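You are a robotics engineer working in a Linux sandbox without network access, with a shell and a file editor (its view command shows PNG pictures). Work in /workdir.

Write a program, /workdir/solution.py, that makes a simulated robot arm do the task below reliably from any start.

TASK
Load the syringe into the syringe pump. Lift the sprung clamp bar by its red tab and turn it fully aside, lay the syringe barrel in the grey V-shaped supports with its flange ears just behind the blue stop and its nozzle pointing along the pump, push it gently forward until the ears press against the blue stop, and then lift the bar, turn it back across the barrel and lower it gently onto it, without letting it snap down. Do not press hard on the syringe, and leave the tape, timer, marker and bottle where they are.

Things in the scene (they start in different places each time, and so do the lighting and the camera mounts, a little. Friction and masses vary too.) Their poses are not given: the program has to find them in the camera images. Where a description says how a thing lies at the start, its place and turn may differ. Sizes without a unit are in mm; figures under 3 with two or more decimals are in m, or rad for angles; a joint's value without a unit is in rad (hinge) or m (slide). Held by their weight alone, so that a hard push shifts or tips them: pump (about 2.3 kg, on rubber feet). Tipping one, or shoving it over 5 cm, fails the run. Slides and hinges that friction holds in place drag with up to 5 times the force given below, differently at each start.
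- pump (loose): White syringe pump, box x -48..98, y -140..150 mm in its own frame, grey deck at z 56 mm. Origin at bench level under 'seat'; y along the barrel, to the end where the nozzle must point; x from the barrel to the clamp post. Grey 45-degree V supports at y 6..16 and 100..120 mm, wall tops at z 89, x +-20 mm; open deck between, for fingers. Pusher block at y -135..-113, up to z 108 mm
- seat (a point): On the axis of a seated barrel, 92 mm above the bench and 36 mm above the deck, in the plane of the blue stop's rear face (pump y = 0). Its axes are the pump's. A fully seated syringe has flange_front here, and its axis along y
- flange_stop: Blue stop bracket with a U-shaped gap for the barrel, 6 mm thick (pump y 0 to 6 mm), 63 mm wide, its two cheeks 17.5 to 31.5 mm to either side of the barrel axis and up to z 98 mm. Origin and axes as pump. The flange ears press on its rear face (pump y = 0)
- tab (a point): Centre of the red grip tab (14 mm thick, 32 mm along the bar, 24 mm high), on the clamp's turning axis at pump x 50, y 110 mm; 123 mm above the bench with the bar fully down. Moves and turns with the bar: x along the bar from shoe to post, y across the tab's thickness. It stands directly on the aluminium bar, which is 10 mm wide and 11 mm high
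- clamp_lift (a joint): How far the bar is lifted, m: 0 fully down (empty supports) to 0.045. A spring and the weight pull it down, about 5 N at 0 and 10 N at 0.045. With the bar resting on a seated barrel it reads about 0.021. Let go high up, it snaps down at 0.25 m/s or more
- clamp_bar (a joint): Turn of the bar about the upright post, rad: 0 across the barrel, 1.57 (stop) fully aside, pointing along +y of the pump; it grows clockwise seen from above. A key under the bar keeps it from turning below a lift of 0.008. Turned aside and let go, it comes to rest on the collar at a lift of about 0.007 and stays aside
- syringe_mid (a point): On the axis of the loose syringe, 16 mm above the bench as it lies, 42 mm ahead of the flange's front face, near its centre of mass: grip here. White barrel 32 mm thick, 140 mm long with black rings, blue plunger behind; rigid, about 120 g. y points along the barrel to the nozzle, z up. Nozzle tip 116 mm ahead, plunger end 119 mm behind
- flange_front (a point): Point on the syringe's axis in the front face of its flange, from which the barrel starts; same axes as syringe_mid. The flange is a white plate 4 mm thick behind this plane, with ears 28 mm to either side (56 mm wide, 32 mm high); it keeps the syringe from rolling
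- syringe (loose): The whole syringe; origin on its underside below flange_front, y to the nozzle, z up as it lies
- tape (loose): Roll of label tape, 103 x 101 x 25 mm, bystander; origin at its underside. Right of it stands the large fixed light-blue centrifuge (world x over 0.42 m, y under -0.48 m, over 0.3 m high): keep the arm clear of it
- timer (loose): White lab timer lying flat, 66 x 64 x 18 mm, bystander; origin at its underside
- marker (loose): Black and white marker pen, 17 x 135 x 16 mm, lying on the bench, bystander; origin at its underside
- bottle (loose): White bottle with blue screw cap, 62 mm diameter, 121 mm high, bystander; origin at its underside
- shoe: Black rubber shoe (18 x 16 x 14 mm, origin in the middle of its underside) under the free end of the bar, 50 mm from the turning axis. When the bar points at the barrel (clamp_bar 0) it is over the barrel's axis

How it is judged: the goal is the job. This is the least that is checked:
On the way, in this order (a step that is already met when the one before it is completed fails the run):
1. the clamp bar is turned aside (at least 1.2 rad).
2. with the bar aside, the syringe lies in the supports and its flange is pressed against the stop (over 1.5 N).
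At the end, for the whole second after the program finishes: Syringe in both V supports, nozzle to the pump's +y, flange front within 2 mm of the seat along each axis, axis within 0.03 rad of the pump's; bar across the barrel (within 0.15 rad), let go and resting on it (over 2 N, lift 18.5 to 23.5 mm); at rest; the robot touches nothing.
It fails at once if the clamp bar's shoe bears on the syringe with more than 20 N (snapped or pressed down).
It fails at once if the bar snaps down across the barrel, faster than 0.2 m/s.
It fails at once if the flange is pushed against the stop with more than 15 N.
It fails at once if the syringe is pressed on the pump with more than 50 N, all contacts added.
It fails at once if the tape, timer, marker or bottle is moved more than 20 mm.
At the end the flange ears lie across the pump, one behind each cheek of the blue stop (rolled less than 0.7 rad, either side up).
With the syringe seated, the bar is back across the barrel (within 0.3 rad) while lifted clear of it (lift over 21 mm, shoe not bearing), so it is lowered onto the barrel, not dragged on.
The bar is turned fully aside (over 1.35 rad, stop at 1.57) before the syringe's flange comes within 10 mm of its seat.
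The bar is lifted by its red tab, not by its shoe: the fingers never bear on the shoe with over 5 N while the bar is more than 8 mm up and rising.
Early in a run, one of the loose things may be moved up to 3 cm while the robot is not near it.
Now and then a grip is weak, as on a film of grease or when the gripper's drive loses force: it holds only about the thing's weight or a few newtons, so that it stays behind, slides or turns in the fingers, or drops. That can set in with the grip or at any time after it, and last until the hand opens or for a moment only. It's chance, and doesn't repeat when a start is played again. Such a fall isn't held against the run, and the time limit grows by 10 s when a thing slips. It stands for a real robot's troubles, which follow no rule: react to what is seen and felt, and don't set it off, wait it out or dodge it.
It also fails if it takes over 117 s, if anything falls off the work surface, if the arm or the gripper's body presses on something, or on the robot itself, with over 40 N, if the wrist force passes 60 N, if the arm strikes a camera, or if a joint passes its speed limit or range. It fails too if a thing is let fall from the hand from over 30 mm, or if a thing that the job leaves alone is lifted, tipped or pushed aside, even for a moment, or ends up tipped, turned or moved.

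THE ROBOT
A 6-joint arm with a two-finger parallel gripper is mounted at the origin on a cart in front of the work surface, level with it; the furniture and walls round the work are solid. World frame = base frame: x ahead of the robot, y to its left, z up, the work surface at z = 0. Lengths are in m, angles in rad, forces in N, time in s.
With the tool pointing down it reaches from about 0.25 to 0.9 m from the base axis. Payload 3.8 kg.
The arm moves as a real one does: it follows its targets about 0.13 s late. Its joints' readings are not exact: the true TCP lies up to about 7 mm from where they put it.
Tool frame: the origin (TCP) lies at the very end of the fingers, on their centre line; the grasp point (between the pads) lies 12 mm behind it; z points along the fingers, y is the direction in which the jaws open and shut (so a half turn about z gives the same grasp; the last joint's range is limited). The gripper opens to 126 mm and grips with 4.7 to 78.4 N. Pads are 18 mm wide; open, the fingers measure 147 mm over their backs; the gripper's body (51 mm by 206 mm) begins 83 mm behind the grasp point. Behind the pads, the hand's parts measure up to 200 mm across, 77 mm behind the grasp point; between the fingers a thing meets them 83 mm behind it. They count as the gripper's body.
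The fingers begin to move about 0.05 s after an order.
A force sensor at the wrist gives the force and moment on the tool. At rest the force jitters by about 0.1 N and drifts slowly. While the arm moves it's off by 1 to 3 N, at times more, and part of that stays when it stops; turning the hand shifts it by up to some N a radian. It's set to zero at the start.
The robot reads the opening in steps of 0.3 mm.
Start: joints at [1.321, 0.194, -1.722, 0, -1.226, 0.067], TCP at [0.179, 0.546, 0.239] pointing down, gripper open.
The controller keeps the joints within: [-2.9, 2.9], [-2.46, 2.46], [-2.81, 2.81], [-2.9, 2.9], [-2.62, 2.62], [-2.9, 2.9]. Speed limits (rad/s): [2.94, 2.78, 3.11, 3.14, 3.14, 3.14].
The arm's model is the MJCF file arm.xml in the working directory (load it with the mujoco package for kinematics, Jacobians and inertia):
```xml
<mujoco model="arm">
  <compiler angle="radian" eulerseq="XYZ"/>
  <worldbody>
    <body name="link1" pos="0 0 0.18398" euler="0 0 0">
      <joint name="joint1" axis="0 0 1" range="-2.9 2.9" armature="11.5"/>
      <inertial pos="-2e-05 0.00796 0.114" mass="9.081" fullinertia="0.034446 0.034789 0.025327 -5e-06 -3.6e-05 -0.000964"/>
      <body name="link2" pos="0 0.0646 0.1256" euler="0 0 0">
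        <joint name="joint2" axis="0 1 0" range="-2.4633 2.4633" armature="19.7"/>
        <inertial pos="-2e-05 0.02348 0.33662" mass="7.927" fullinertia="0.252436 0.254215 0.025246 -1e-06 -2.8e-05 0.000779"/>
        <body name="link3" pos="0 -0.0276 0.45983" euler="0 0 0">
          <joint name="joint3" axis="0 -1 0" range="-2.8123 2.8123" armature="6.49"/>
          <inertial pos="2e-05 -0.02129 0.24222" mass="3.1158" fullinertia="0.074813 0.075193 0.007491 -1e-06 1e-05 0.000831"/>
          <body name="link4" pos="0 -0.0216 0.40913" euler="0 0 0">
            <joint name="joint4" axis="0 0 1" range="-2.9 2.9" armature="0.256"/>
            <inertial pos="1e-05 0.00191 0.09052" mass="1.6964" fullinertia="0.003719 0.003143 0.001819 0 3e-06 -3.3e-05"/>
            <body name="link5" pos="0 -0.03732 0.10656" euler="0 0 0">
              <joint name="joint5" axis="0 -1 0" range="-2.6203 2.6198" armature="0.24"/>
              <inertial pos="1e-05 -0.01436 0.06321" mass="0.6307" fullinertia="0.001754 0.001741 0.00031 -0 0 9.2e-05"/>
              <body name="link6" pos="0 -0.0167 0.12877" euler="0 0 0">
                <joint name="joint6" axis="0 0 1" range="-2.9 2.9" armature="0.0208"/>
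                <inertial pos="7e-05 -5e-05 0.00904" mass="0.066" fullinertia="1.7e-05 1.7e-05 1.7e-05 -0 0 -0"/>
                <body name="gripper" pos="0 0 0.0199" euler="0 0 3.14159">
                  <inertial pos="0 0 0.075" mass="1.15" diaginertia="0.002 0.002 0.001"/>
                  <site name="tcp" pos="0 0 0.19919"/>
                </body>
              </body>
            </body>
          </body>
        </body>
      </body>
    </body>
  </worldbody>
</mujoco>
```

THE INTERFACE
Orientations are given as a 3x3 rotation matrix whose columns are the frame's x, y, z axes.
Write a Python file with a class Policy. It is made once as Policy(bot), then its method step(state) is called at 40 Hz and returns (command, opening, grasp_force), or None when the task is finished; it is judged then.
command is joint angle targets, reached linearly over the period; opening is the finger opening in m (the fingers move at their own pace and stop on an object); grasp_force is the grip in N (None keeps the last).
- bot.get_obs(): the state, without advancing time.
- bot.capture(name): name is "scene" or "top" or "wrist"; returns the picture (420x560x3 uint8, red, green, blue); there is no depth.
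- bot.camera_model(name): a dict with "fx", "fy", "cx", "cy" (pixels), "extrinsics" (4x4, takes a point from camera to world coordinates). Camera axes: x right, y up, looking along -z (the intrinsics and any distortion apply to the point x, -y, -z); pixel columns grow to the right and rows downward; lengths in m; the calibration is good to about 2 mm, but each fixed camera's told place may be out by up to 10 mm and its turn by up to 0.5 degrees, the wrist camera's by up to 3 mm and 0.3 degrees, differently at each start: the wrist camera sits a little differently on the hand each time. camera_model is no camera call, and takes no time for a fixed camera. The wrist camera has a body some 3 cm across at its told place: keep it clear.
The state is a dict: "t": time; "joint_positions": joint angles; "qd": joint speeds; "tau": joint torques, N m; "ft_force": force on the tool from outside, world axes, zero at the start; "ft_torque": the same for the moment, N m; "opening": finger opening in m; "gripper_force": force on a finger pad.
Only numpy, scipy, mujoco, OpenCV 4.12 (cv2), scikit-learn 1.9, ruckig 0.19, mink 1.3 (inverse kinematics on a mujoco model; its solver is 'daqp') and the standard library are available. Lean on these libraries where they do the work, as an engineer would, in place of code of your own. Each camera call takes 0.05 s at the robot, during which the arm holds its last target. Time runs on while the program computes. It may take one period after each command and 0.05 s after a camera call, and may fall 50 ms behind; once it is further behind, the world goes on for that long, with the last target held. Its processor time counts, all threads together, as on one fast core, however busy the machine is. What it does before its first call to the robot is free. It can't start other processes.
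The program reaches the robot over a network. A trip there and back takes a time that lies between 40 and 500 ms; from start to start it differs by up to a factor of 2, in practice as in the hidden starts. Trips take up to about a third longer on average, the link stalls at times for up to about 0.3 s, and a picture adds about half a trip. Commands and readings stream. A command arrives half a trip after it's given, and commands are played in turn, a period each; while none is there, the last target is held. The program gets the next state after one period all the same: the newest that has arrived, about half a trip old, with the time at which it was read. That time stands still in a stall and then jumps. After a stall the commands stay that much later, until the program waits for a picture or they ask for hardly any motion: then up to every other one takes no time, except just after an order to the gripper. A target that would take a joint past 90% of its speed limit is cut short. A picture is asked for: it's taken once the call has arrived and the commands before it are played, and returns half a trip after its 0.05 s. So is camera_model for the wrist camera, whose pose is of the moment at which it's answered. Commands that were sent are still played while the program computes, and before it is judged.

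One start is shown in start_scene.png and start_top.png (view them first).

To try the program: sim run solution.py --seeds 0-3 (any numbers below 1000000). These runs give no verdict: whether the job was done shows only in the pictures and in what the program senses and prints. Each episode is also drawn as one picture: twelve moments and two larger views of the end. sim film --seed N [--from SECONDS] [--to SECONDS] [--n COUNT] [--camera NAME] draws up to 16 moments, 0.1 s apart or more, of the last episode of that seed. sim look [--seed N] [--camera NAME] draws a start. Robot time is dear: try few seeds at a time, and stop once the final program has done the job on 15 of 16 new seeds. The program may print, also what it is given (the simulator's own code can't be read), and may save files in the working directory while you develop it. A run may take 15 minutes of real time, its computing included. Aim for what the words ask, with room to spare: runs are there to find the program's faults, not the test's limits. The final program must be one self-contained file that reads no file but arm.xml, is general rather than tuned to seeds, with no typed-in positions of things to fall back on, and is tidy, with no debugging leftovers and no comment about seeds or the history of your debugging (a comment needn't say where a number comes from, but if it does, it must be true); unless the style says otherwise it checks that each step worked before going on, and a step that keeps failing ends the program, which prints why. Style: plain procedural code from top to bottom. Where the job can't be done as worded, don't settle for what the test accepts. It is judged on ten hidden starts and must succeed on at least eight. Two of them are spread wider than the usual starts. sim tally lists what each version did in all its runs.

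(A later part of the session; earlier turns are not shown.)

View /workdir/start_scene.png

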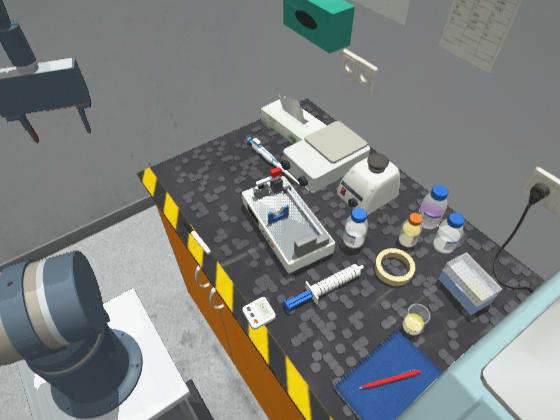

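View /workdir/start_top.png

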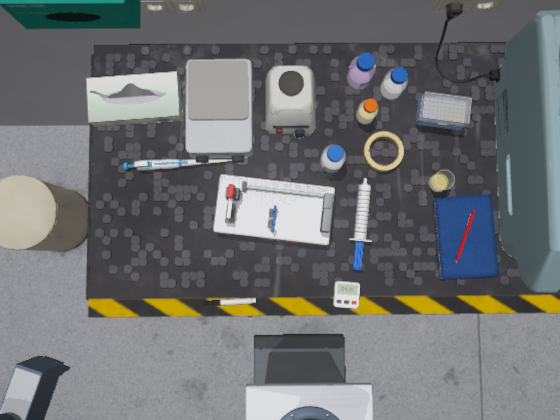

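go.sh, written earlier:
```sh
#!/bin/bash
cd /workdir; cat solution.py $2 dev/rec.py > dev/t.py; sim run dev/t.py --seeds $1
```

```bash
cd /workdir && cat -n solution.py | sed -n 1,470p
```

```bash
cd /workdir && cat -n solution.py | sed -n 471,1000p
```

```bash
cd /workdir && cat dev/go.sh dev/ed.py dev/show.py dev/rec.py dev/tr.py; ls data; sim tally
```

```text
     1	"""Load a syringe into a syringe pump; job() at the bottom lists the steps.
     2	
     3	The top camera finds things roughly and the wrist camera measures them. The last millimetres of every contact are
     4	made by creeping until the wrist force shows it. Whatever moves the robot is a generator: each `yield` hands over one
     5	command and gets the newest state back.
     6	
     7	Lengths are in m, angles in rad, forces in N; shapes are written in mm. A pose is (x, y, z, yaw, pitch, roll), and
     8	a frame is its 4x4 transform. The pump's pose has two more entries: the bar's lift and its turn.
     9	"""
    10	from itertools import product
    11	from types import SimpleNamespace
    12	
    13	import cv2
    14	import mink
    15	import mujoco
    16	import numpy as np
    17	from numpy.linalg import inv, norm
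    18	from ruckig import InputParameter, Ruckig, Synchronization, Trajectory
    19	from scipy.optimize import least_squares
    20	from scipy.spatial.transform import Rotation
    21	
    22	PERIOD = 0.025
    23	UP = np.array([0.0, 0.0, 1.0])
    24	TRAVEL_HEIGHT = 0.18                        # of the fingertips: a held syringe clears the bottle and the tab
    25	WIDE_OPEN, ROUND_BARREL, ROUND_TAB, BEHIND_EARS = 0.126, 0.043, 0.036, 0.032    # finger openings
    26	TAB_GRIP, CARRY_GRIP, LAYING_GRIP = 30.0, 15.0, 6.0
    27	ASIDE, ACROSS = np.pi / 2, 0.0              # turns of the bar
    28	ON_COLLAR, ON_BARREL = 0.007, 0.021         # lifts at which the bar rests
    29	TAB_DEPTH = 0.009                           # of the fingertips below the tab's centre
    30	LAYING_GAP = 0.007                          # between ears and stop as the syringe is laid down
    31	EDGE_INSET = 0.4                            # pixels by which a colour outline lies inside the silhouette
    32	
    33	
    34	class StepFailed(Exception):
    35	    """A step did not work; the message says why."""
    36	
    37	
    38	# ---------------------------------------------------------------- geometry
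    39	
    40	def frame(pose):
    41	    """Pitch turns about the frame's x axis, roll about its y axis."""
    42	    matrix = np.eye(4)
    43	    matrix[:3, :3] = Rotation.from_euler("ZXY", pose[3:6]).as_matrix()
    44	    matrix[:3, 3] = pose[:3]
    45	    return matrix
    46	
    47	
    48	def pose_of(matrix):
    49	    return np.r_[matrix[:3, 3], Rotation.from_matrix(matrix[:3, :3]).as_euler("ZXY")]
    50	
    51	
    52	def place(x=0.0, y=0.0, z=0.0, yaw=0.0, pitch=0.0, roll=0.0):
    53	    return frame([x, y, z, yaw, pitch, roll])
    54	
    55	
    56	def raised(matrix, height):
    57	    return place(z=height) @ matrix
    58	
    59	
    60	def at_travel_height(matrix):
    61	    return raised(matrix, TRAVEL_HEIGHT - matrix[2, 3])
    62	
    63	
    64	def apply(matrix, points):
    65	    return np.asarray(points) @ matrix[:3, :3].T + matrix[:3, 3]
    66	
    67	
    68	def wrap(angle):
    69	    return (angle + np.pi) % (2 * np.pi) - np.pi
    70	
    71	
    72	def grid(xs, ys, zs):
    73	    """Points at all combinations of the coordinates; two values of each make a box's corners."""
    74	    return np.array(list(product(xs, ys, zs))) / 1000
    75	
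    76	
    77	def cylinder(radius, ys):
    78	    turn = np.linspace(0, 2 * np.pi, 20, endpoint=False)
    79	    return np.array([(radius * np.cos(a), y, radius * np.sin(a)) for a in turn for y in ys]) / 1000
    80	
    81	
    82	def rounded_box(half_sizes, radius):
    83	    bulge = np.array([d for d in product((0, 0.6, 1), repeat=3) if max(d) == 1])
    84	    corner = np.array(half_sizes) - radius + radius * bulge / norm(bulge, axis=1, keepdims=True)
    85	    return np.vstack([corner * signs for signs in product((-1, 1), repeat=3)]) / 1000
    86	
    87	
    88	# A shape is a list of convex parts. In the pump's frame:
    89	STOP = [grid((-31.5, -17.5), (0, 6), (56, 98)), grid((17.5, 31.5), (0, 6), (56, 98)),
    90	        grid((-31.5, 31.5), (0, 6), (56, 71.5))]
    91	REAR_SUPPORT = [grid((-22, 22), (6, 16), (56, 89))]
    92	TALL_PUMP_PARTS = np.vstack([grid(range(-30, 91, 10), (-135, -124, -113), (108,)), grid((43, 57), (94, 126), (142,))])
    93	SEAT = place(z=0.092)
    94	# In the tab's frame:
    95	TAB = [rounded_box((16, 7, 12), 3.2)]
    96	# In the syringe's frame, whose origin is flange_front:
    97	RIBS = [grid((-10.4, 10.4), (-75, -4), (-2.4, 2.4)), grid((-2.4, 2.4), (-75, -4), (-10.4, 10.4))]
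    98	THUMB_REST = [cylinder(14, (-77, -72.5))]
    99	FLANGE = [grid((-28, 28), (-4, 0), (-16, 16))]
   100	BARREL = [cylinder(16, (0, 140))]
   101	BARREL_RADIUS = 0.016
   102	FIRST_RING, RING_PITCH, RING_COUNT = 0.018, 0.0105, 11
   103	# The hand's frame is the tool's turned over: z up from the fingertips, x to the wrist camera, y along the jaws.
   104	TOOL_IN_HAND = place(pitch=np.pi)
   105	HAND_BODY = [grid((-25.5, 25.5), (-103, 103), (95, 140))]
   106	
   107	
   108	def pad_shape(opening):
   109	    gap = opening * 500
   110	    return [grid((-8, 8), (side * gap, side * (gap + 2.6)), (2.2, 51)) for side in (-1, 1)]
   111	
   112	
   113	def finger_shape(opening):
   114	    gap = opening * 500
   115	    return [np.vstack([grid((-9, 9), (side * gap, side * (gap + 7)), (0,)),
   116	                       grid((-11, 11), (side * gap, side * (gap + 18)), (60,))]) for side in (-1, 1)]
   117	
   118	
   119	def tab_frame(pump):
   120	    return frame(pump) @ place(0.050, 0.110, 0.123 + pump[6], -pump[7])
   121	
   122	
   123	# ---------------------------------------------------------------- pictures
   124	
   125	def project(view, points):
   126	    local = (points - view.camera[:3, 3]) @ view.camera[:3, :3]
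   127	    return view.centre + view.focal * local[..., :2] / local[..., 2:] * (-1, 1)
   128	
   129	
   130	def rays(view, pixels):
   131	    flat = (pixels - view.centre) / view.focal * (1, -1)
   132	    return np.c_[flat, -np.ones(len(flat))] @ view.camera[:3, :3].T
   133	
   134	
   135	def back_project(view, pixels, height):
   136	    direction, eye = rays(view, pixels), view.camera[:3, 3]
   137	    return eye + direction * (height - eye[2]) / direction[:, 2:]
   138	
   139	
   140	def pixels_per_metre(view, height):
   141	    return view.focal[0] / (view.camera[2, 3] - height)
   142	
   143	
   144	def sample(image, pixels):
   145	    """Values of an image at an (n, m, 2) array of pixels; 0 outside it."""
   146	    return cv2.remap(np.asarray(image, np.float32), pixels.astype(np.float32), None, cv2.INTER_LINEAR)
   147	
   148	
   149	def morph(image, operation, size):
   150	    return cv2.morphologyEx(image.astype(np.uint8), operation, np.ones((size, size), np.uint8))
   151	
   152	
   153	def white_balanced(image):
   154	    smooth = cv2.GaussianBlur(image.astype(np.float32), (0, 0), 0.6)
   155	    colours = smooth[::3, ::3].reshape(-1, 3)
   156	    level = colours.mean(axis=1)
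   157	    greys = colours[np.ptp(colours, axis=1) < 0.25 * level]
   158	    tint = np.median(greys[np.argsort(greys.sum(axis=1))[-len(greys) // 5:]], axis=0)
   159	    return smooth * tint.mean() / tint
   160	
   161	
   162	def outline(mask, chroma):
   163	    """Sub-pixel points round a colour mask, where the chroma falls fastest."""
   164	    mask = morph(mask, cv2.MORPH_OPEN, 3)
   165	    contours = [c[:, 0] for c in cv2.findContours(mask, cv2.RETR_LIST, cv2.CHAIN_APPROX_NONE)[0] if len(c) > 16]
   166	    if not contours:
   167	        return np.zeros((0, 2))
   168	    pixels = np.vstack(contours)
   169	    down, right = np.gradient(cv2.GaussianBlur(mask.astype(np.float32), (0, 0), 1.5))
   170	    outward = -np.dstack([right, down])[pixels[:, 1], pixels[:, 0]]
   171	    outward /= norm(outward, axis=1, keepdims=True) + 1e-9
   172	    steps = np.arange(-2.5, 3.1, 0.5)
   173	    profile = sample(chroma, pixels[:, None] + steps[:, None] * outward[:, None])
   174	    fall = np.maximum(-np.diff(profile), 0) ** 2 + 1e-9
   175	    return pixels + outward * (fall @ (steps[1:] - 0.25) / fall.sum(axis=1))[:, None]
   176	
   177	
   178	def make_view(image, lens, camera, hand=None, opening=None):
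   179	    """A picture's camera, with the colour masks, outlines and thin dark lines found in it.
   180	
   181	    Colours are told apart by differences between channels, which survive shadow and glare better than ratios.
   182	    """
   183	    r, g, b = white_balanced(image).transpose(2, 0, 1)
   184	    reddish = (r - g > 7 + 0.07 * g) & (g - b < 4 + 0.3 * (r - g))
   185	    red = reddish & (r - g > 48)
   186	    blue = (b - r > 16 + 0.06 * r) & (b - g > 0.3 * (b - r))
   187	    grey = image.mean(axis=2)
   188	    surround = morph(grey, cv2.MORPH_CLOSE, 5)
   189	    return SimpleNamespace(
   190	        camera=camera, focal=np.array([lens["fx"], lens["fy"]]), centre=np.array([lens["cx"], lens["cy"]]),
   191	        hand=hand, opening=opening, red=red, blue=blue, grey=grey,
   192	        white=np.clip((np.min([r, g, b], axis=0) - 75) / 60, 0, 1),
   193	        red_outline=outline(red, r - g), blue_outline=outline(blue, b - r), pad_outline=outline(reddish, r - g),
   194	        lines=np.argwhere((grey < 0.8 * surround) & (surround > 85))[:, ::-1])
   195	
   196	
   197	def silhouette_distance(view, pixels, where, shape):
   198	    """Distance in pixels from the silhouette of a shape in the frame `where`; negative inside."""
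   199	    distances = []
   200	    for part in shape:
   201	        corners = project(view, apply(where, part))
   202	        hull = corners[cv2.convexHull(corners.astype(np.float32), returnPoints=False)[:, 0]]
   203	        edges = np.roll(hull, -1, axis=0) - hull
   204	        normals = edges[:, ::-1] * (1, -1) / norm(edges, axis=1, keepdims=True)
   205	        distances.append((pixels @ normals.T - (hull * normals).sum(axis=1)).max(axis=1))
   206	    return np.min(distances, axis=0)
   207	
   208	
   209	def clear_of(view, pixels, where, shape):
   210	    return pixels[silhouette_distance(view, pixels, where, shape) > 2]
   211	
   212	
   213	def clear_of_hand(view, pixels):
   214	    if view.hand is None:
   215	        return pixels
   216	    return clear_of(view, pixels, view.hand, finger_shape(view.opening) + HAND_BODY)
   217	
   218	
   219	def search(view, seeds, anchor, probes):
   220	    """Coarse search for a level thing, at any yaw, whose point `anchor` lies on one of the seed pixels.
   221	
   222	    The z of the anchor and of the probes is a height in the world. Each probe is (image, points, weight) and scores
   223	    the image's mean at those points. Returns the best score and its pose.
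   224	    """
   225	    best = -np.inf, None
   226	    spots = back_project(view, clear_of_hand(view, np.argwhere(seeds)[:, ::-1]), anchor[2])
   227	    if not len(spots):
   228	        return best
   229	    spots = spots[np.unique(np.round(spots / 0.004), axis=0, return_index=True)[1]]
   230	    probes = [(image.astype(np.float32), points, weight) for image, points, weight in probes]
   231	    for yaw in np.radians(np.arange(-180, 180, 4)):
   232	        turn = place(yaw=yaw)
   233	        origins = spots - apply(turn, anchor)
   234	        scores = sum(weight * sample(image, project(view, origins[:, None] + apply(turn, points))).mean(axis=1)
   235	                     for image, points, weight in probes)
   236	        if scores.max() > best[0]:
   237	            best = scores.max(), np.r_[origins[scores.argmax()], yaw, 0, 0]
   238	    return best
   239	
   240	
   241	def fit(start, spread, features, gates):
   242	    """Adjust parameters so that pixels fall on a model, ignoring those further off than each gate in turn.
   243	
   244	    spread is how far each parameter may plausibly be from its start; 0 holds it. Each feature is a pair of pixels
   245	    and a function distance(pixels, parameters). Returns the parameters and each feature's count of close pixels.
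   246	    """
   247	    start, spread = np.array(start, float), np.array(spread, float)
   248	    axes = np.diag(spread)[spread > 0]
   249	    shift = np.zeros(len(axes))
   250	
   251	    def within(gate):
   252	        now = start + shift @ axes
   253	        return [(pixels[np.abs(distance(pixels, now)) < gate], distance) for pixels, distance in features]
   254	
   255	    def residuals(trial, near, gate):
   256	        errors = np.concatenate([distance(pixels, start + trial @ axes) for pixels, distance in near])
   257	        return np.r_[gate / 3 * np.arcsinh(errors * 3 / gate), 2 * trial]
   258	
   259	    for gate in gates:
   260	        shift = least_squares(residuals, shift, args=(within(gate), gate), ftol=1e-3, max_nfev=12).x
   261	    return start + shift @ axes, [len(pixels) for pixels, _ in within(1.2)]
   262	
   263	
   264	# ---------------------------------------------------------------- finding things in pictures
   265	
   266	def calibrated_mount(view):
   267	    """The wrist camera's frame on the hand, corrected by where it sees the open finger pads."""
   268	    def distance(pixels, error):
   269	        return silhouette_distance(view, pixels, view.hand @ frame(error), pad_shape(view.opening))
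   270	
   271	    error, (count,) = fit(np.zeros(6), [0.005, 0.005, 0.005, 0.003, 0, 0], [(view.pad_outline, distance)], (12, 4, 2))
   272	    if count < 120:
   273	        raise StepFailed("the wrist camera does not see the finger pads")
   274	    return inv(view.hand @ frame(error)) @ view.camera
   275	
   276	
   277	def search_pump(view):
   278	    """Rough pose of the pump, from its red tab, blue stop and bright deck."""
   279	    along = range(-130, 141, 30)
   280	    score, pose = search(view, view.red, np.array([0.050, 0.110, 0.133]), [
   281	        (view.red, grid((40, 50, 60), (106, 114), (133,)), 1.0),
   282	        (morph(view.blue, cv2.MORPH_DILATE, 3), grid((-28, -21, 21, 28), (3,), (80, 97)), 1.0),
   283	        (view.white, grid((-40, 90), along, (56,)), 2.0),
   284	        (view.white, grid((-62, 112), along, (56,)), -1.0)])
   285	    if score < 1.8:
   286	        raise StepFailed("the pump is not to be seen")
   287	    return pose
   288	
   289	
   290	def fit_pump(view, guess, bar_spread, syringe=None):
   291	    """The pump and its bar, fitted to the outlines of the tab and the stop; None if they are not near the guess."""
   292	    def tab_distance(pixels, pump):
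   293	        return silhouette_distance(view, pixels, tab_frame(pump), TAB) + EDGE_INSET
   294	
   295	    def stop_distance(pixels, pump):
   296	        return silhouette_distance(view, pixels, frame(pump), STOP) + EDGE_INSET
   297	
   298	    red, blue = clear_of_hand(view, view.red_outline), clear_of_hand(view, view.blue_outline)
   299	    if syringe is not None:
   300	        blue = clear_of(view, blue, frame(syringe), THUMB_REST + RIBS + FLANGE + BARREL)
   301	    spread = [0.01, 0.01, 0.003, 0.03, 0, 0, *bar_spread]
   302	    for _ in range(4):
   303	        behind_support = apply(inv(frame(guess)), view.camera[:3, 3])[1] > 0.006
   304	        stop = clear_of(view, blue, frame(guess), REAR_SUPPORT) if behind_support else blue
   305	        pump, (on_tab, on_stop) = fit(guess, spread, [(red, tab_distance), (stop, stop_distance)], (14, 5, 2))
   306	        if norm(pump[:2] - guess[:2]) < 0.003:
   307	            print('   pump', np.round(pump*1000,1), on_tab, on_stop)  # DEV
   308	            return pump if on_tab > 40 and on_stop > 15 else None
   309	        guess = np.r_[pump[:2], guess[2], pump[3:6], guess[6:]]
   310	    return None
   311	
   312	
   313	def measure_pump(view, expected, syringe=None):
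   314	    """The pump where it is expected or, if it was shifted or its bar turned, wherever it is in the view."""
   315	    pump = fit_pump(view, expected, (0.004, 0.2), syringe)
   316	    if pump is not None:
   317	        return pump
   318	    rough = search_pump(view) + [0, 0, expected[2], 0, 0, 0]
   319	    for bar in ((ON_COLLAR, ASIDE), (ON_COLLAR, ASIDE / 2), (ON_BARREL, ACROSS), (0, ACROSS)):
   320	        pump = fit_pump(view, np.r_[rough, bar], (0.004, 0.2), syringe)
   321	        if pump is not None:
   322	            return pump
   323	    raise StepFailed("the pump's tab and stop cannot be made out")
   324	
   325	
   326	def tab_height_in_hand(view, guess):
   327	    """Height of the held tab's centre above the fingertips; None if it is not there."""
   328	    def distance(pixels, offset):
   329	        return silhouette_distance(view, pixels, view.hand @ place(z=offset[0]), TAB) + EDGE_INSET
   330	
   331	    (height,), (count,) = fit([guess], [0.01], [(clear_of_hand(view, view.red_outline), distance)], (12, 5, 2))
   332	    print('   tab', round(height*1000,1), count)  # DEV
   333	    return height if count > 12 else None
   334	
   335	
   336	def search_syringe(view, height):
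   337	    """Rough pose of a syringe lying at a height, from its blue plunger and white barrel; None if there is none."""
   338	    z = (1000 * height,)
   339	    too_wide = morph(view.blue, cv2.MORPH_OPEN, int(0.04 * pixels_per_metre(view, height)))
   340	    score, pose = search(view, morph(view.blue, cv2.MORPH_ERODE, 3) > too_wide, np.array([0, -0.040, height]), [
   341	        (view.blue, grid((-5, 5), range(-72, -7, 8), z), 2.0),
   342	        (view.blue, np.vstack([grid((-20, 20), range(-60, -7, 13), z), grid((-5, 5), (-86, 4), z)]), -1.5),
   343	        (view.white, grid((-9, 0, 9), range(5, 136, 13), z), 1.0),
   344	        (view.white, grid((-26, 26), range(15, 136, 20), z), -0.4)])
   345	    print('   search', round(float(score),2))  # DEV
   346	    return pose + [0, 0, height, 0, 0, 0] if score > 1.5 else None
   347	
   348	
   349	def ring_distance(view, pixels, syringe):
   350	    """Distance in pixels from the nearest of the barrel's black rings."""
   351	    to_syringe = inv(frame(syringe))
   352	    eye, direction = apply(to_syringe, view.camera[:3, 3]), rays(view, pixels) @ to_syringe[:3, :3].T
   353	    across = direction[:, ::2]
   354	    rate = norm(across, axis=1)
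   355	    nearest = -across @ eye[::2] / rate ** 2
   356	    miss = norm(eye[::2] + nearest[:, None] * across, axis=1)
   357	    depth = nearest - np.sqrt(np.maximum(BARREL_RADIUS ** 2 - miss ** 2, 0)) / rate
   358	    along = eye[1] + depth * direction[:, 1] - FIRST_RING
   359	    along -= np.clip(np.round(along / RING_PITCH), 0, RING_COUNT - 1) * RING_PITCH
   360	    return np.copysign(np.hypot(along, np.maximum(miss - BARREL_RADIUS, 0)), along) * view.focal[0] / depth
   361	
   362	
   363	def fit_syringe(view, guess, rough=False):
   364	    """The syringe, fitted to its plunger's outline and its rings, and the number of pixels that bear it out.
   365	
   366	    Gives None and 0 if they are not near the guess. A rough guess is first improved on the plunger alone.
   367	    """
   368	    blue, lines = clear_of_hand(view, view.blue_outline), clear_of_hand(view, view.lines)
   369	    flange_in_front = apply(inv(frame(guess)), view.camera[:3, 3])[1] > -0.002
   370	
   371	    def plunger_distance(pixels, syringe):
   372	        distance = silhouette_distance(view, pixels, frame(syringe), RIBS + THUMB_REST)
   373	        if flange_in_front:
   374	            distance = np.maximum(distance, -silhouette_distance(view, pixels, frame(syringe), FLANGE))
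   375	        return distance + EDGE_INSET
   376	
   377	    def support(syringe):
   378	        return sum(np.sum(np.abs(distance(pixels, syringe)) < 1.5) for pixels, distance in (plunger, rings))
   379	
   380	    plunger = blue, plunger_distance
   381	    rings = lines, lambda pixels, syringe: ring_distance(view, pixels, syringe)
   382	    spread = np.array([0.01, 0.01, 0.01, 0.1, 0.1, 0])
   383	    if rough:
   384	        guess, _ = fit(guess, spread * [1, 1, 0.2, 1, 0.1, 0], [plunger], (10, 4))
   385	    syringe, _ = fit(guess, spread, [plunger, rings], (6, 3))
   386	    # The rings look alike, so the fit may have locked on a ring or two off.
   387	    syringe = max((pose_of(frame(syringe) @ place(y=n * RING_PITCH)) for n in (0, -1, 1, -2, 2)), key=support)
   388	    syringe, (_, on_rings) = fit(syringe, spread, [plunger, rings], (3, 2))
   389	    if abs(syringe[4]) < 0.05:      # one picture cannot tell this from level; the rings then give the height best
   390	        syringe[4] = spread[4] = 0
   391	        ribs = clear_of(view, blue, frame(syringe), THUMB_REST + FLANGE), plunger_distance
   392	        syringe, (_, on_rings) = fit(syringe, spread, [ribs, rings], (4, 2))
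   393	    on_barrel = np.sum(silhouette_distance(view, lines, frame(syringe), [cylinder(15, (12, 129))]) < 0)
   394	    print('   syringe', np.round(syringe*1000,1), _, on_rings, on_barrel, support(syringe))  # DEV
   395	    return (syringe, support(syringe)) if on_rings > max(150, 0.7 * on_barrel) else (None, 0)
   396	
   397	
   398	def lies_on_bench(syringe, bench):
   399	    return abs(syringe[2] - bench - BARREL_RADIUS) < 0.007 and syringe[4] == 0
   400	
   401	
   402	def measure_syringe(view, bench):
   403	    """The syringe anywhere in the view: flat on the bench, or else higher up, tilted or facing the other way."""
   404	    fits = [(None, 0)]
   405	    for height in (BARREL_RADIUS, 0.045, 0.075, 0.1):
   406	        rough = search_syringe(view, bench + height)
   407	        if rough is None:
   408	            continue
   409	        for pitch, yaw in product((0, 0.25, -0.25), (0, np.pi)):
   410	            guess = frame(rough) @ place(y=-0.04, yaw=yaw, pitch=pitch) @ place(y=0.04)
   411	            syringe, support = fit_syringe(view, pose_of(guess), rough=True)
   412	            if syringe is not None and lies_on_bench(syringe, bench):
   413	                return syringe
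   414	            fits.append((syringe, support))
   415	    return max(fits, key=lambda found: found[1])[0]
   416	
   417	
   418	def bottle_tops(view):
   419	    """Points round the top of every bottle, found by its round blue cap."""
   420	    _, _, boxes, centres = cv2.connectedComponentsWithStats(morph(view.blue, cv2.MORPH_OPEN, 7))
   421	    sizes = boxes[:, 2:4] / pixels_per_metre(view, 0.121)
   422	    caps = centres[(sizes.min(axis=1) > 0.028) & (sizes.max(axis=1) < 0.055) & (boxes[:, 4] > 0.65 * boxes[:, 2] * boxes[:, 3])]
   423	    rim = cylinder(35, (0,))[:, [0, 2, 1]]
   424	    return (back_project(view, caps, 0.121)[:, None] + rim).reshape(-1, 3)
   425	
   426	
   427	# ---------------------------------------------------------------- arm and gripper
   428	
   429	def connect(bot):
   430	    model = mujoco.MjModel.from_xml_path("arm.xml")
   431	    robot = SimpleNamespace(bot=bot, arm=mink.Configuration(model), limits=[mink.ConfigurationLimit(model)],
   432	                            task=mink.FrameTask("tcp", "site", position_cost=1.0, orientation_cost=0.5),
   433	                            opening=WIDE_OPEN, grip=CARRY_GRIP)
   434	    robot.lens = bot.camera_model("wrist")
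   435	    robot.state = bot.get_obs()
   436	    robot.joints = np.array(robot.state["joint_positions"])
   437	    robot.park = hand_frame(robot)
   438	    robot.target = pose_of(robot.park)
   439	    robot.mount = inv(robot.park) @ robot.lens["extrinsics"]
   440	    return robot
   441	
   442	
   443	def hand_frame(robot):
   444	    """Where the joint readings put the hand."""
   445	    robot.arm.update(robot.state["joint_positions"])
   446	    return robot.arm.get_transform_frame_to_world("tcp", "site").as_matrix() @ TOOL_IN_HAND
   447	
   448	
   449	def wrist_turn(hand):
   450	    """The hand's yaw counted from the arm's own, which is about what the last joint has to turn."""
   451	    x, y, _, yaw = pose_of(hand)[:4]
   452	    return wrap(yaw - np.arctan2(y, x) - 0.08)
   453	
   454	
   455	def wrist_can_turn_to(hand):
   456	    return abs(wrist_turn(hand)) < 2.6
   457	
   458	
   459	def command(robot, target):
   460	    """Aim the hand at a pose for one period."""
   461	    robot.target = np.array(target)
   462	    robot.arm.update(robot.joints)
   463	    robot.task.set_target(mink.SE3.from_matrix(frame(target) @ TOOL_IN_HAND))
   464	    for _ in range(2):
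   465	        step = mink.solve_ik(robot.arm, [robot.task], 1.0, "daqp", damping=1e-9, limits=robot.limits)
   466	        robot.arm.integrate_inplace(step, 1.0)
   467	    robot.joints = robot.arm.q.copy()
   468	    robot.state = yield robot.joints, robot.opening, robot.grip
   469	
   470
```

```text
   471	def hold(robot, seconds):
   472	    """Stay put. Returns the mean wrist force meanwhile."""
   473	    forces = []
   474	    for _ in range(round(seconds / PERIOD)):
   475	        robot.state = yield robot.joints, robot.opening, robot.grip
   476	        forces.append(robot.state["ft_force"])
   477	    return np.mean(forces, axis=0)
   478	
   479	
   480	def wait_until(robot, condition, timeout):
   481	    for _ in range(round(timeout / PERIOD)):
   482	        if condition():
   483	            return
   484	        yield from hold(robot, PERIOD)
   485	
   486	
   487	def settle(robot):
   488	    """Wait until the readings show that the arm has arrived. Returns the wrist force at rest."""
   489	    def arrived():
   490	        return np.abs(robot.state["joint_positions"] - robot.joints).max() < 0.005 and norm(robot.state["qd"]) < 0.02
   491	
   492	    yield from wait_until(robot, arrived, 1.5)
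   493	    return (yield from hold(robot, 0.2))
   494	
   495	
   496	def move(robot, goal, speed=0.4, spin=1.6, stop=None):
   497	    """Move the hand in a straight line to a frame. Returns True if the condition `stop` cut the move short."""
   498	    end = pose_of(goal)
   499	    end[3] = np.arctan2(end[1], end[0]) + 0.08 + wrist_turn(goal)
   500	    plan, path = InputParameter(6), Trajectory(6)
   501	    plan.current_position, plan.target_position = list(robot.target), list(end)
   502	    plan.max_velocity = [speed] * 3 + [spin] * 3
   503	    plan.max_acceleration = [1.0] * 3 + [4.0] * 3
   504	    plan.max_jerk = [8.0] * 3 + [30.0] * 3
   505	    plan.synchronization = Synchronization.Phase
   506	    Ruckig(6).calculate(plan, path)
   507	    for time in np.arange(PERIOD, path.duration + PERIOD, PERIOD):
   508	        yield from command(robot, path.at_time(min(time, path.duration))[0])
   509	        if stop and stop():
   510	            return True
   511	    return False
   512	
   513	
   514	def descend(robot, goal, height):
   515	    """Come down slowly on a frame from a height above it, backing off if the hand meets anything."""
   516	    def blocked():
   517	        return robot.state["ft_force"][2] - free[2] > 7
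   518	
   519	    free = yield from hold(robot, 0.1)
   520	    yield from move(robot, raised(goal, height + 0.015))
   521	    yield from move(robot, raised(goal, height), speed=0.06)
   522	    if not (yield from move(robot, goal, speed=0.018, stop=blocked)):
   523	        yield from wait_until(robot, lambda: blocked() or hand_frame(robot)[2, 3] < goal[2, 3] + 0.002, 1.2)
   524	    if blocked():
   525	        yield from move(robot, raised(goal, height + 0.015))
   526	        raise StepFailed("the hand met something on its way down")
   527	
   528	
   529	def creep(robot, direction, speed, reach, free, force):
   530	    """Creep along a direction until it is resisted by `force` more than the reading `free`. Returns whether it was.
   531	
   532	    The creep pauses while the readings stall, so that it never runs far ahead of what has been felt.
   533	    """
   534	    resistance, travelled, read_at = 0.0, 0.0, None
   535	    while resistance < force and travelled < reach:
   536	        step = speed * PERIOD if robot.state["t"] != read_at else 0.0
   537	        travelled, read_at = travelled + step, robot.state["t"]
   538	        yield from command(robot, robot.target + np.r_[step * direction, 0, 0, 0])
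   539	        resistance += 0.5 * ((free - robot.state["ft_force"]) @ direction - resistance)
   540	    return resistance >= force
   541	
   542	
   543	def open_fingers(robot, opening):
   544	    robot.opening = opening
   545	    yield from wait_until(robot, lambda: robot.state["opening"] > opening - 0.002, 2.0)
   546	
   547	
   548	def close_fingers(robot, grip, width):
   549	    """Grip a thing of a known width; let go again if it is not held as it should be."""
   550	    robot.opening, robot.grip = 0.0, grip
   551	    yield from wait_until(robot, lambda: robot.state["gripper_force"] > 0.8 * grip, 1.5)
   552	    yield from hold(robot, 0.1)
   553	    opening, force = robot.state["opening"], robot.state["gripper_force"]
   554	    if abs(opening - width) > 0.003 or force < 0.5 * grip:
   555	        yield from open_fingers(robot, max(width, opening) + 0.01)
   556	        raise StepFailed(f"the fingers closed to {opening * 1000:.0f} mm with {force:.0f} N, "
   557	                         f"not to {width * 1000:.0f} mm with {grip:.0f} N")
   558	
   559	
   560	def rise(robot):
   561	    """Go straight up to the travel height."""
   562	    if robot.target[2] < TRAVEL_HEIGHT:
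   563	        yield from move(robot, at_travel_height(frame(robot.target)))
   564	
   565	
   566	def wrist_view(robot, rest=0.55):
   567	    yield from hold(robot, rest)
   568	    image = robot.bot.capture("wrist")
   569	    robot.state = robot.bot.get_obs()
   570	    hand = hand_frame(robot)
   571	    return make_view(image, robot.lens, hand @ robot.mount, hand, robot.state["opening"])
   572	
   573	
   574	def top_view(robot):
   575	    lens = robot.bot.camera_model("top")
   576	    return make_view(robot.bot.capture("top"), lens, np.array(lens["extrinsics"]))
   577	
   578	
   579	# ---------------------------------------------------------------- the pump and its bar
   580	
   581	def look_at_pump(robot, pump):
   582	    """A wrist view of the stop and the tab, with the hand already turned as the tab is."""
   583	    aside = pump[7] > ASIDE / 2
   584	    spot = place(0, 0.075, yaw=-ASIDE) if aside else place(-0.01, -0.015)
   585	    yield from rise(robot)
   586	    robot.opening = WIDE_OPEN
   587	    yield from move(robot, at_travel_height(frame(pump) @ spot))
   588	    return (yield from wrist_view(robot))
   589	
   590	
   591	def inspect(robot, scene, with_syringe):
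   592	    """Measure the pump, its bar and, once that should be in it, the syringe."""
   593	    view = yield from look_at_pump(robot, scene.pump)
   594	    syringe = None
   595	    if with_syringe:
   596	        syringe = None if scene.syringe is None else fit_syringe(view, scene.syringe)[0]
   597	        scene.syringe = syringe = measure_syringe(view, scene.pump[2]) if syringe is None else syringe
   598	    scene.pump = measure_pump(view, scene.pump, syringe)
   599	    if syringe is not None: print('   in seat', np.round(seat_offset(scene)*1000,1))  # DEV
   600	
   601	
   602	def find_pump(robot, scene):
   603	    yield from move(robot, robot.park)
   604	    rough = search_pump(top_view(robot))
   605	    view = yield from look_at_pump(robot, np.r_[rough, 0, ACROSS])
   606	    robot.mount = calibrated_mount(view)
   607	    view.camera = view.hand @ robot.mount
   608	    scene.pump = fit_pump(view, np.r_[search_pump(view), 0, ACROSS], (0, 0.02))
   609	    if scene.pump is None:
   610	        raise StepFailed("the pump's tab and stop cannot be made out")
   611	
   612	
   613	def hand_on_tab(pump, lift, turn):
   614	    return tab_frame(np.r_[pump[:6], lift, turn]) @ place(z=-TAB_DEPTH)
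   615	
   616	
   617	def grip_tab(robot, scene):
   618	    """Take hold of the tab. Returns the wrist force from just before."""
   619	    grasp = hand_on_tab(scene.pump, *scene.pump[6:])
   620	    robot.opening = ROUND_TAB
   621	    try:
   622	        yield from move(robot, at_travel_height(grasp))
   623	        yield from descend(robot, grasp, 0.005)
   624	        free = yield from settle(robot)
   625	        yield from close_fingers(robot, TAB_GRIP, 0.014)
   626	    except StepFailed:
   627	        yield from inspect(robot, scene, scene.pressed)
   628	        raise
   629	    return free
   630	
   631	
   632	def swing_bar(robot, scene, turn, rest, creep_speed):
   633	    """Lift the bar by its tab, turn it, lower it until it is felt to rest at about the lift `rest`, and look at it.
   634	
   635	    Returns whether the tab stayed in the fingers.
   636	    """
   637	    def load():
   638	        return free[2] - robot.state["ft_force"][2]
   639	
   640	    def slip():
   641	        """How far the tab has slid down in the fingers; infinite if the bar no longer hangs from them."""
   642	        height = tab_height_in_hand((yield from wrist_view(robot)), gripped_at)
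   643	        return np.inf if height is None or load() < 4 else gripped_at - height
   644	
   645	    free = yield from grip_tab(robot, scene)
   646	    gripped_at = tab_height_in_hand((yield from wrist_view(robot, PERIOD)), TAB_DEPTH) or TAB_DEPTH
   647	    print('   gripped', np.round(robot.state['ft_force']-free,1))  # DEV
   648	    # Lifts are counted from where the hand has taken hold, with the bar on one of its known rests.
   649	    pump = scene.pump.copy()
   650	    lift = min((0, ON_COLLAR, ON_BARREL), key=lambda known: abs(known - pump[6]))
   651	    pump[2] += hand_frame(robot)[2, 3] - hand_on_tab(pump, lift, 0)[2, 3]
   652	
   653	    # The bar is carried well above its rest, because a short way down would be lost in the joints' friction.
   654	    carry_lift = max(rest, lift) + 0.017
   655	    yield from move(robot, hand_on_tab(pump, carry_lift, pump[7]), speed=0.04)
   656	    slipped = yield from slip()
   657	    cut_short = True
   658	    while cut_short and slipped < 0.005:
   659	        cut_short = yield from move(robot, hand_on_tab(pump, carry_lift, turn), spin=0.8, stop=lambda: load() < 3)
   660	        slipped = yield from slip()
   661	
   662	    reached = wrap(pump[3] - robot.target[3])
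   663	    if abs(reached - turn) > 0.1:
   664	        rest = ON_BARREL if scene.pressed and reached < 0.7 else ON_COLLAR
   665	    if load() > 2:
   666	        just_above = min(carry_lift, rest + 0.0035 + max(slipped, 0))
   667	        yield from move(robot, hand_on_tab(pump, just_above, reached), speed=0.045)
   668	        hanging = yield from settle(robot)
   669	        if free[2] - hanging[2] > 4:
   670	            yield from creep(robot, -UP, creep_speed, 0.035, hanging, 3.0)
   671	            print('   rested', round((hand_frame(robot)[2,3]-hand_on_tab(pump,0,0)[2,3])*1000,1), round((robot.target[2]-hand_on_tab(pump,0,0)[2,3])*1000,1), np.round(hanging-free,1))  # DEV
   672	    yield from open_fingers(robot, ROUND_TAB)
   673	    scene.pump[6:] = rest, reached
   674	    yield from inspect(robot, scene, scene.pressed)
   675	    return slipped < 0.005
   676	
   677	
   678	def bar_is_aside(scene):
   679	    return scene.pump[7] > ASIDE - 0.08
   680	
   681	
   682	def open_bar(robot, scene):
   683	    held = yield from swing_bar(robot, scene, ASIDE, ON_COLLAR, 0.002)
   684	    if not bar_is_aside(scene):
   685	        raise StepFailed(f"the bar is turned only {scene.pump[7]:.2f} rad" + ("" if held else ": its tab slipped"))
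   686	
   687	
   688	# ---------------------------------------------------------------- the syringe
   689	
   690	def seat_offset(scene):
   691	    """The syringe's pose in the seat's frame."""
   692	    return pose_of(inv(frame(scene.pump) @ SEAT) @ frame(scene.syringe))
   693	
   694	
   695	def in_supports(scene, gap):
   696	    """Whether the syringe lies in both supports with its ears at most `gap` behind the stop."""
   697	    if scene.syringe is None:
   698	        return False
   699	    x, y, z, yaw, pitch, _ = seat_offset(scene)
   700	    return abs(x) < 0.003 and -gap < y < 0.002 and abs(z) < 0.005 and abs(yaw) < 0.04 and abs(pitch) < 0.07
   701	
   702	
   703	def grasp_frame(syringe, along, depth=0.0, lean=0.0):
   704	    """The hand on the barrel: with its camera over the plunger if the wrist can turn so far, else over the nozzle."""
   705	    axis = frame(syringe) @ place(y=along)
   706	    side = -1 if wrist_can_turn_to(axis @ place(yaw=-np.pi / 2)) else 1
   707	    return axis @ place(roll=lean) @ place(z=-depth, yaw=side * np.pi / 2)
   708	
   709	
   710	def grip_spot(view, scene):
   711	    """The first of the places along the barrel that has nothing bright lying where the fingers go."""
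   712	    def cluttered(along):
   713	        def brightness(xs, z):
   714	            points = grid(xs, 1000 * along + np.arange(-9, 10, 3), (z,))
   715	            return sample(view.grey, project(view, apply(frame(scene.syringe), points))[None])
   716	
   717	        return np.mean(brightness((-31, -24, 24, 31), 0) > 0.65 * np.median(brightness((0,), 16))) > 0.1
   718	
   719	    return min(scene.grip_spots, key=cluttered)
   720	
   721	
   722	def plan_grasp(scene, along):
   723	    """The grasp that leans as little as will keep the hand's body clear of the pump and the bottles."""
   724	    def leaning(lean):
   725	        depth = min(0.011, 0.013 - 0.03 * abs(np.sin(lean)))    # keeps the lower finger off the bench
   726	        return grasp_frame(scene.syringe, along, depth, lean)
   727	
   728	    def clearance(hand):
   729	        x, y, z = apply(inv(hand), obstacles).T
   730	        return np.max([np.abs(x) - 0.026, np.abs(y) - 0.103, 0.093 - z], axis=0).min()
   731	
   732	    obstacles = np.vstack([apply(frame(scene.pump), TALL_PUMP_PARTS), scene.bottles])
   733	    grasps = [leaning(lean) for lean in (0, 0.08, -0.08, 0.16, -0.16, 0.24, -0.24)]
   734	    print('   grasp', along, [round(clearance(g)*1000) for g in grasps], round(wrist_turn(grasps[0]),2))  # DEV
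   735	    return max(grasps, key=lambda hand: min(clearance(hand), 0.006))
   736	
   737	
   738	def find_syringe(robot, scene):
   739	    """Measure the syringe from right above it. Returns that view."""
   740	    if scene.syringe is None:
   741	        if scene.bench_spot is not None:    # it was dropped, and may lie under the arm
   742	            yield from move(robot, robot.park)
   743	        top = top_view(robot)
   744	        scene.syringe, scene.bottles = search_syringe(top, BARREL_RADIUS), bottle_tops(top)
   745	    robot.opening = WIDE_OPEN
   746	    for _ in range(2):
   747	        if scene.syringe is None:
   748	            break
   749	        above = at_travel_height(grasp_frame(np.r_[scene.syringe[:4], 0, 0], 0.044))
   750	        if not 0.27 < norm(above[:2, 3]) < 0.85 or above[1, 3] < -0.4:
   751	            scene.syringe = None
   752	            raise StepFailed("the syringe lies where the arm cannot safely reach it")
   753	        yield from move(robot, above)
   754	        view = yield from wrist_view(robot)
   755	        scene.syringe = measure_syringe(view, scene.pump[2])
   756	        if scene.syringe is not None and norm(apply(frame(scene.syringe), [0, 0.044, 0])[:2] - above[:2, 3]) < 0.05:
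   757	            break
   758	    if scene.syringe is None:
   759	        raise StepFailed("the syringe is not to be seen")
   760	    return view
   761	
   762	
   763	def holding_syringe(robot):
   764	    return robot.opening == 0 and robot.state["opening"] > 0.027
   765	
   766	
   767	def check_hold(robot, scene):
   768	    """Look at the syringe in the hand and update where it sits there. Returns the view."""
   769	    view = yield from wrist_view(robot)
   770	    if not holding_syringe(robot):
   771	        raise StepFailed("the syringe slipped out of the fingers")
   772	    syringe, _ = fit_syringe(view, pose_of(view.hand @ scene.held))
   773	    if syringe is None:
   774	        raise StepFailed("the syringe has shifted in the fingers")
   775	    before, scene.held = scene.held, inv(view.hand) @ frame(syringe)
   776	    shift = pose_of(inv(before) @ scene.held)
   777	    print('   held', np.round(pose_of(scene.held)*1000,1), np.round(shift*1000,1))  # DEV
   778	    if abs(shift[1]) > 0.006 or abs(shift[4]) > 0.1 or apply(scene.held, [0, 0.044, 0])[2] < 0.002:
   779	        raise StepFailed("the syringe is sliding in the fingers")
   780	    return view
   781	
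   782	
   783	def carry(robot, goal, speed=0.4):
   784	    if (yield from move(robot, goal, speed, stop=lambda: not holding_syringe(robot))):
   785	        raise StepFailed("the syringe slipped out of the fingers")
   786	
   787	
   788	def set_down(robot, scene, goal):
   789	    """Lower the syringe until it is felt to rest at the frame `goal`, and let go.
   790	
   791	    The grip is light, so the barrel levels itself and would slide in the fingers before it could be pressed hard.
   792	    """
   793	    hand = goal @ inv(scene.held)
   794	    robot.grip = LAYING_GRIP
   795	    yield from carry(robot, raised(hand, 0.005), speed=0.03)
   796	    hanging = yield from settle(robot)
   797	    landed = yield from creep(robot, -UP, 0.003, 0.012, hanging, 2.0)
   798	    print('   landed', landed, round((hand_frame(robot)[2,3]-hand[2,3])*1000,1), np.round(robot.state['ft_force']-hanging,1))  # DEV
   799	    yield from open_fingers(robot, ROUND_BARREL)
   800	    scene.syringe = pose_of(goal)
   801	    yield from rise(robot)
   802	
   803	
   804	def put_back(robot, scene):
   805	    """Return the held syringe to where it first lay, for a fresh grip."""
   806	    goal = frame(scene.bench_spot)
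   807	    if not wrist_can_turn_to(goal @ inv(scene.held)):
   808	        goal = goal @ place(y=0.081, yaw=np.pi)
   809	    yield from rise(robot)
   810	    yield from carry(robot, at_travel_height(goal @ inv(scene.held)))
   811	    yield from carry(robot, raised(goal @ inv(scene.held), 0.02), speed=0.15)
   812	    yield from set_down(robot, scene, goal)
   813	
   814	
   815	def lay_in_supports(robot, scene):
   816	    """Carry the held syringe over and lay it down, checking it and the pump beside and then just above the seat."""
   817	    def goal():
   818	        return frame(scene.pump) @ SEAT @ place(y=-LAYING_GAP)
   819	
   820	    def hand():
   821	        return goal() @ inv(scene.held)
   822	
   823	    # From here the camera sees the stop and the tab past the syringe.
   824	    beside = goal() @ place(x=-0.05) @ inv(scene.held) @ place(x=-0.04)
   825	    yield from carry(robot, at_travel_height(beside))
   826	    view = yield from check_hold(robot, scene)
   827	    scene.doubt_pump = True
   828	    scene.pump = measure_pump(view, scene.pump, pose_of(view.hand @ scene.held))
   829	    if not bar_is_aside(scene):
   830	        raise StepFailed("the bar is no longer aside")
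   831	    scene.doubt_pump = False
   832	    yield from carry(robot, at_travel_height(hand()))
   833	    yield from carry(robot, raised(hand(), 0.025), speed=0.15)
   834	    yield from check_hold(robot, scene)
   835	    yield from set_down(robot, scene, goal())
   836	
   837	
   838	def transfer(robot, scene, view):
   839	    """Pick the syringe up and lay it in the supports. If that goes wrong while it is still held, put it back."""
   840	    x, _, _, yaw, _, _ = seat_offset(scene)
   841	    ears_level = lies_on_bench(scene.syringe, scene.pump[2]) or abs(x) < 0.01 and abs(yaw) < 0.15
   842	    along = grip_spot(view, scene)
   843	    grasp = plan_grasp(scene, along)
   844	    robot.opening = ROUND_BARREL
   845	    yield from move(robot, at_travel_height(grasp))
   846	    try:
   847	        yield from descend(robot, grasp, 0.025)
   848	    except StepFailed:
   849	        scene.grip_spots.sort(key=lambda spot: spot == along)
   850	        raise
   851	    yield from settle(robot)
   852	    yield from close_fingers(robot, CARRY_GRIP, 2 * BARREL_RADIUS)
   853	    scene.held = inv(grasp) @ frame(scene.syringe)
   854	    try:
   855	        yield from carry(robot, at_travel_height(grasp), speed=0.25)
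   856	        scene.syringe = None
   857	        yield from check_hold(robot, scene)
   858	        if not ears_level:
   859	            raise StepFailed("the syringe lay askew, so it is laid flat on the bench first")
   860	        yield from lay_in_supports(robot, scene)
   861	    except StepFailed:
   862	        if holding_syringe(robot):
   863	            yield from put_back(robot, scene)
   864	        raise
   865	
   866	
   867	def load_syringe(robot, scene):
   868	    if scene.doubt_pump:
   869	        yield from inspect(robot, scene, False)
   870	    if not bar_is_aside(scene):
   871	        yield from open_bar(robot, scene)
   872	    view = yield from find_syringe(robot, scene)
   873	    if scene.bench_spot is None:
   874	        scene.bench_spot = scene.syringe
   875	    if not in_supports(scene, 0.03):    # a dropped syringe may have fallen into them
   876	        yield from transfer(robot, scene, view)
   877	    yield from inspect(robot, scene, True)
   878	    if not in_supports(scene, 0.03):
   879	        raise StepFailed("the syringe does not lie in the supports")
   880	
   881	
   882	def press_home(robot, scene):
   883	    """Push the ears against the stop with the open fingers, one on each side of the plunger."""
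   884	    def pusher(gap):
   885	        return seat @ place(y=-gap - 0.013, z=-0.008, yaw=-np.pi / 2)   # the flange's thickness and half a finger
   886	
   887	    if not in_supports(scene, 0.03):
   888	        yield from load_syringe(robot, scene)
   889	    seat = frame(scene.pump) @ SEAT
   890	    forward = seat[:3, 1]
   891	    # The run-up takes up the joints' friction, so that the creep starts with nothing stored in the arm.
   892	    run_up = pusher(0.012 - seat_offset(scene)[1])
   893	    robot.opening = BEHIND_EARS
   894	    yield from move(robot, at_travel_height(run_up))
   895	    yield from descend(robot, run_up, 0.005)
   896	    yield from move(robot, pusher(0.003), speed=0.015)
   897	    free = yield from settle(robot)
   898	    yield from creep(robot, forward, 0.0008, 0.010, free, 2.5)
   899	    yield from hold(robot, 0.4)
   900	    force = (free - (yield from hold(robot, 0.2))) @ forward
   901	    print('   pressed', round(force,1), np.round((inv(pusher(0))@hand_frame(robot))[:3,3]*1000,1))  # DEV
   902	    yield from move(robot, pusher(0.015), speed=0.04)
   903	    yield from settle(robot)
   904	    scene.syringe = pose_of(seat)
   905	    yield from inspect(robot, scene, True)
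   906	    if force < 2.5:
   907	        raise StepFailed(f"the ears were pressed with only {force:.1f} N")
   908	    if not in_supports(scene, 0.0018):
   909	        raise StepFailed("the ears do not lie against the stop")
   910	    scene.pressed = True
   911	
   912	
   913	def close_bar(robot, scene):
   914	    if not in_supports(scene, 0.0025):
   915	        yield from open_bar(robot, scene)
   916	        yield from press_home(robot, scene)
   917	    held = yield from swing_bar(robot, scene, ACROSS, ON_BARREL, 0.0012)
   918	    lift, turn = scene.pump[6:]
   919	    if not held:
   920	        raise StepFailed("the tab slipped in the fingers")
   921	    if abs(turn - ACROSS) > 0.1 or abs(lift - ON_BARREL) > 0.004:
   922	        raise StepFailed(f"the bar ended at a turn of {turn:.2f} rad and a lift of {lift * 1000:.0f} mm")
   923	    if not in_supports(scene, 0.0025):
   924	        raise StepFailed("the syringe has left its seat")
   925	
   926	
   927	# ---------------------------------------------------------------- the job
   928	
   929	def job(bot):
   930	    robot = connect(bot)
   931	    scene = SimpleNamespace(pump=None, syringe=None, bottles=None, bench_spot=None, held=None,
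   932	                            grip_spots=[0.044, 0.060, 0.076], doubt_pump=False, pressed=False)
   933	    for step, tries in ((find_pump, 3), (open_bar, 4), (load_syringe, 5), (press_home, 3), (close_bar, 4)):
   934	        name = step.__name__.replace("_", " ")
   935	        for _ in range(tries):
   936	            try:
   937	                yield from step(robot, scene)
   938	                print(f"{robot.state['t']:5.1f} s  {name}: done")
   939	                break
   940	            except StepFailed as failure:
   941	                print(f"{robot.state['t']:5.1f} s  {name}: {failure}")
   942	                yield from rise(robot)
   943	        else:
   944	            print(f"Giving up: '{name}' failed {tries} times, for the reasons above.")
   945	            return
   946	    print("The syringe is loaded and clamped.")
   947	
   948	
   949	class Policy:
   950	    def __init__(self, bot):
   951	        self.commands = job(bot)
   952	        self.started = False
   953	
   954	    def step(self, state):
   955	        try:
   956	            order = self.commands.send(state if self.started else None)
   957	        except StopIteration:
   958	            return None
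   959	        self.started = True
   960	        return order
```

```text
#!/bin/bash
cd /workdir; cat solution.py $2 dev/rec.py > dev/t.py; sim run dev/t.py --seeds $1
s=open('/workdir/solution.py').read()
def rep(a,b,n=1):
    global s
    assert s.count(a)==n,(a,s.count(a)); s=s.replace(a,b); open('/workdir/solution.py','w').write(s)
def between(a,b,new):
    global s
    i=s.index(a); j=s.index(b,i); s=s[:i]+new+s[j:]; open('/workdir/solution.py','w').write(s)
import sys,pickle,glob,os; sys.path[:0]=['dev','.']
from solution import *
import base
np.set_printoptions(precision=4,suppress=True,linewidth=200)
def views(rec):
    m,s=rec['models']['wrist']; X=inv(base.fk(s['joint_positions'])@TOOL_IN_HAND)@m['extrinsics']; out=[]; cal=False
    for p in rec['pics']:
        if p['name']=='wrist':
            h=base.fk(p['s']['joint_positions'])@TOOL_IN_HAND; v=make_view(p['im'],m,h@X,h,p['s']['opening'])
            if not cal: X=calibrated_mount(v); v.camera=h@X; cal=True
        else: t=rec['models'][p['name']][0]; v=make_view(p['im'],t,t['extrinsics'])
        v.im=p['im']; v.t=p['s']['t']; out.append(v)
    return out
def load(a): return pickle.load(open(a if a!='last' else max(glob.glob('data/r_*.pkl'),key=os.path.getmtime),'rb'))
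def paint(v,over=True):
    im=v.im[...,::-1].copy()
    if over:
        for pts,c in((v.pad_outline,(255,255,0)),(v.lines,(255,0,255)),(v.red_outline,(0,255,255)),(v.blue_outline,(0,255,0))):
            q=np.clip(pts.round().astype(int),0,[559,419]); im[q[:,1],q[:,0]]=c
    return cv2.putText(im,'%.1f'%v.t,(5,410),0,.7,(255,255,255),2)
def sheet(ims):
    n=4 if len(ims)>12 else 3 if len(ims)>4 else 2
    while len(ims)%n: ims.append(ims[0]*0)
    M=np.vstack([np.hstack(ims[k:k+n]) for k in range(0,len(ims),n)])
    if n==2: M=cv2.resize(M,None,fx=1.6,fy=1.6,interpolation=cv2.INTER_CUBIC)
    if n==4: M=cv2.resize(M,None,fx=.8,fy=.8,interpolation=cv2.INTER_AREA)
    cv2.imwrite('m.png',M)
if __name__=='__main__':
    V=views(load(sys.argv[1]))
    if len(sys.argv)>2 and sys.argv[2]!='all': V=[V[int(i)] for i in sys.argv[2].split(',')]
    sheet([paint(v,len(sys.argv)>3) for v in V])

import pickle as _pk, time as _tm, sys as _sys
_P=Policy
class _Bot:
    def __init__(s,b,rec): s.b=b; s.rec=rec
    def get_obs(s): return s.b.get_obs()
    def camera_model(s,n):
        m=s.b.camera_model(n); s.rec['models'][n]=(m,s.b.get_obs()); return m
    def capture(s,n):
        im=s.b.capture(n); s.rec['pics'].append(dict(name=n,im=im,s=s.b.get_obs())); return im
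class Policy:
    def __init__(s,bot):
        np.set_printoptions(precision=4,suppress=True,linewidth=170)
        s.rec=dict(models={},pics=[],log=[]); s.p=_P(_Bot(bot,s.rec)); s.name=None
    def step(s,st):
        try: c=s.p.step(st)
        except Exception:
            import traceback; print(traceback.format_exc()); c=None
        g=s.p.commands; names=[]
        while g is not None and g.gi_frame is not None: names.append(f'{g.gi_code.co_name}:{g.gi_frame.f_lineno}'); g=g.gi_yieldfrom
        if c is not None: s.rec['log'].append((names,c,st))
        if c is None or (st['t']>114 and s.name is None):
            s.name='data/r_%d.pkl'%(_tm.time()*10%1e7); _pk.dump(s.rec,open(s.name,'wb')); print('saved',s.name)
        return c
import sys; sys.path.insert(0,'dev')
from show import *
np.set_printoptions(precision=1,suppress=True,linewidth=200,floatmode='fixed',sign=' ')
rec=load(sys.argv[1]); t0,t1,k=float(sys.argv[2]),float(sys.argv[3]),int(sys.argv[4]); yaw=float(sys.argv[5]) if len(sys.argv)>5 else 0
R=place(yaw=yaw)[:3,:3]; L=[l for l in rec['log'] if t0<=l[2]['t']<=t1]; o=None
for i in range(0,len(L)-k,k):
    n,c,s=L[i]; T=base.fk(c[0]); M=base.fk(s['joint_positions'])
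    if o is None: o=T[:3,3].copy()
    F=np.mean([l[2]['ft_force'] for l in L[i:i+k]],0); Q=np.mean([l[2]['ft_torque'] for l in L[i:i+k]],0)
    print('%.2f'%s['t'],'cmd',(T[:3,3]-o)@R*1000,'meas',(M[:3,3]-o)@R*1000,'yaw %.3f'%(np.arctan2(M[1,0],M[0,0])-yaw),'F',F@R,'M(cNm)',Q@R*100,'o %.1f g %.1f'%(s['opening']*1000,s['gripper_force']),' '.join(n[-2:]))
Xc.pkl
p0.pkl
p1_5701.pkl
r_2208245.pkl
r_2209897.pkl
r_2216148.pkl
r_2218043.pkl
r_2218966.pkl
r_2219610.pkl
version 1, dev/probe0.py: 1 runs, on seeds 0; peak wrist force 0 N, highest fall 0 mm, largest shift of a thing to be left alone 0 mm
version 2, dev/probe1.py: 1 runs, on seeds 0; peak wrist force 2 N, highest fall 0 mm, largest shift of a thing to be left alone 0 mm
version 3, dev/t.py: 1 runs, on seeds 1; peak wrist force 2 N, highest fall 0 mm, largest shift of a thing to be left alone 0 mm
version 4, dev/t.py: 1 runs, on seeds 1; peak wrist force 11 N, highest fall 0 mm, largest shift of a thing to be left alone 0 mm
version 5, dev/t.py: 1 runs, on seeds 1; peak wrist force 11 N, highest fall 0 mm, largest shift of a thing to be left alone 0 mm
version 6, dev/t.py: 3 runs, on seeds 9,14,21; peak wrist force 13 N, highest fall 8 mm, largest shift of a thing to be left alone 0 mm
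The program as it stands hasn't run.
```

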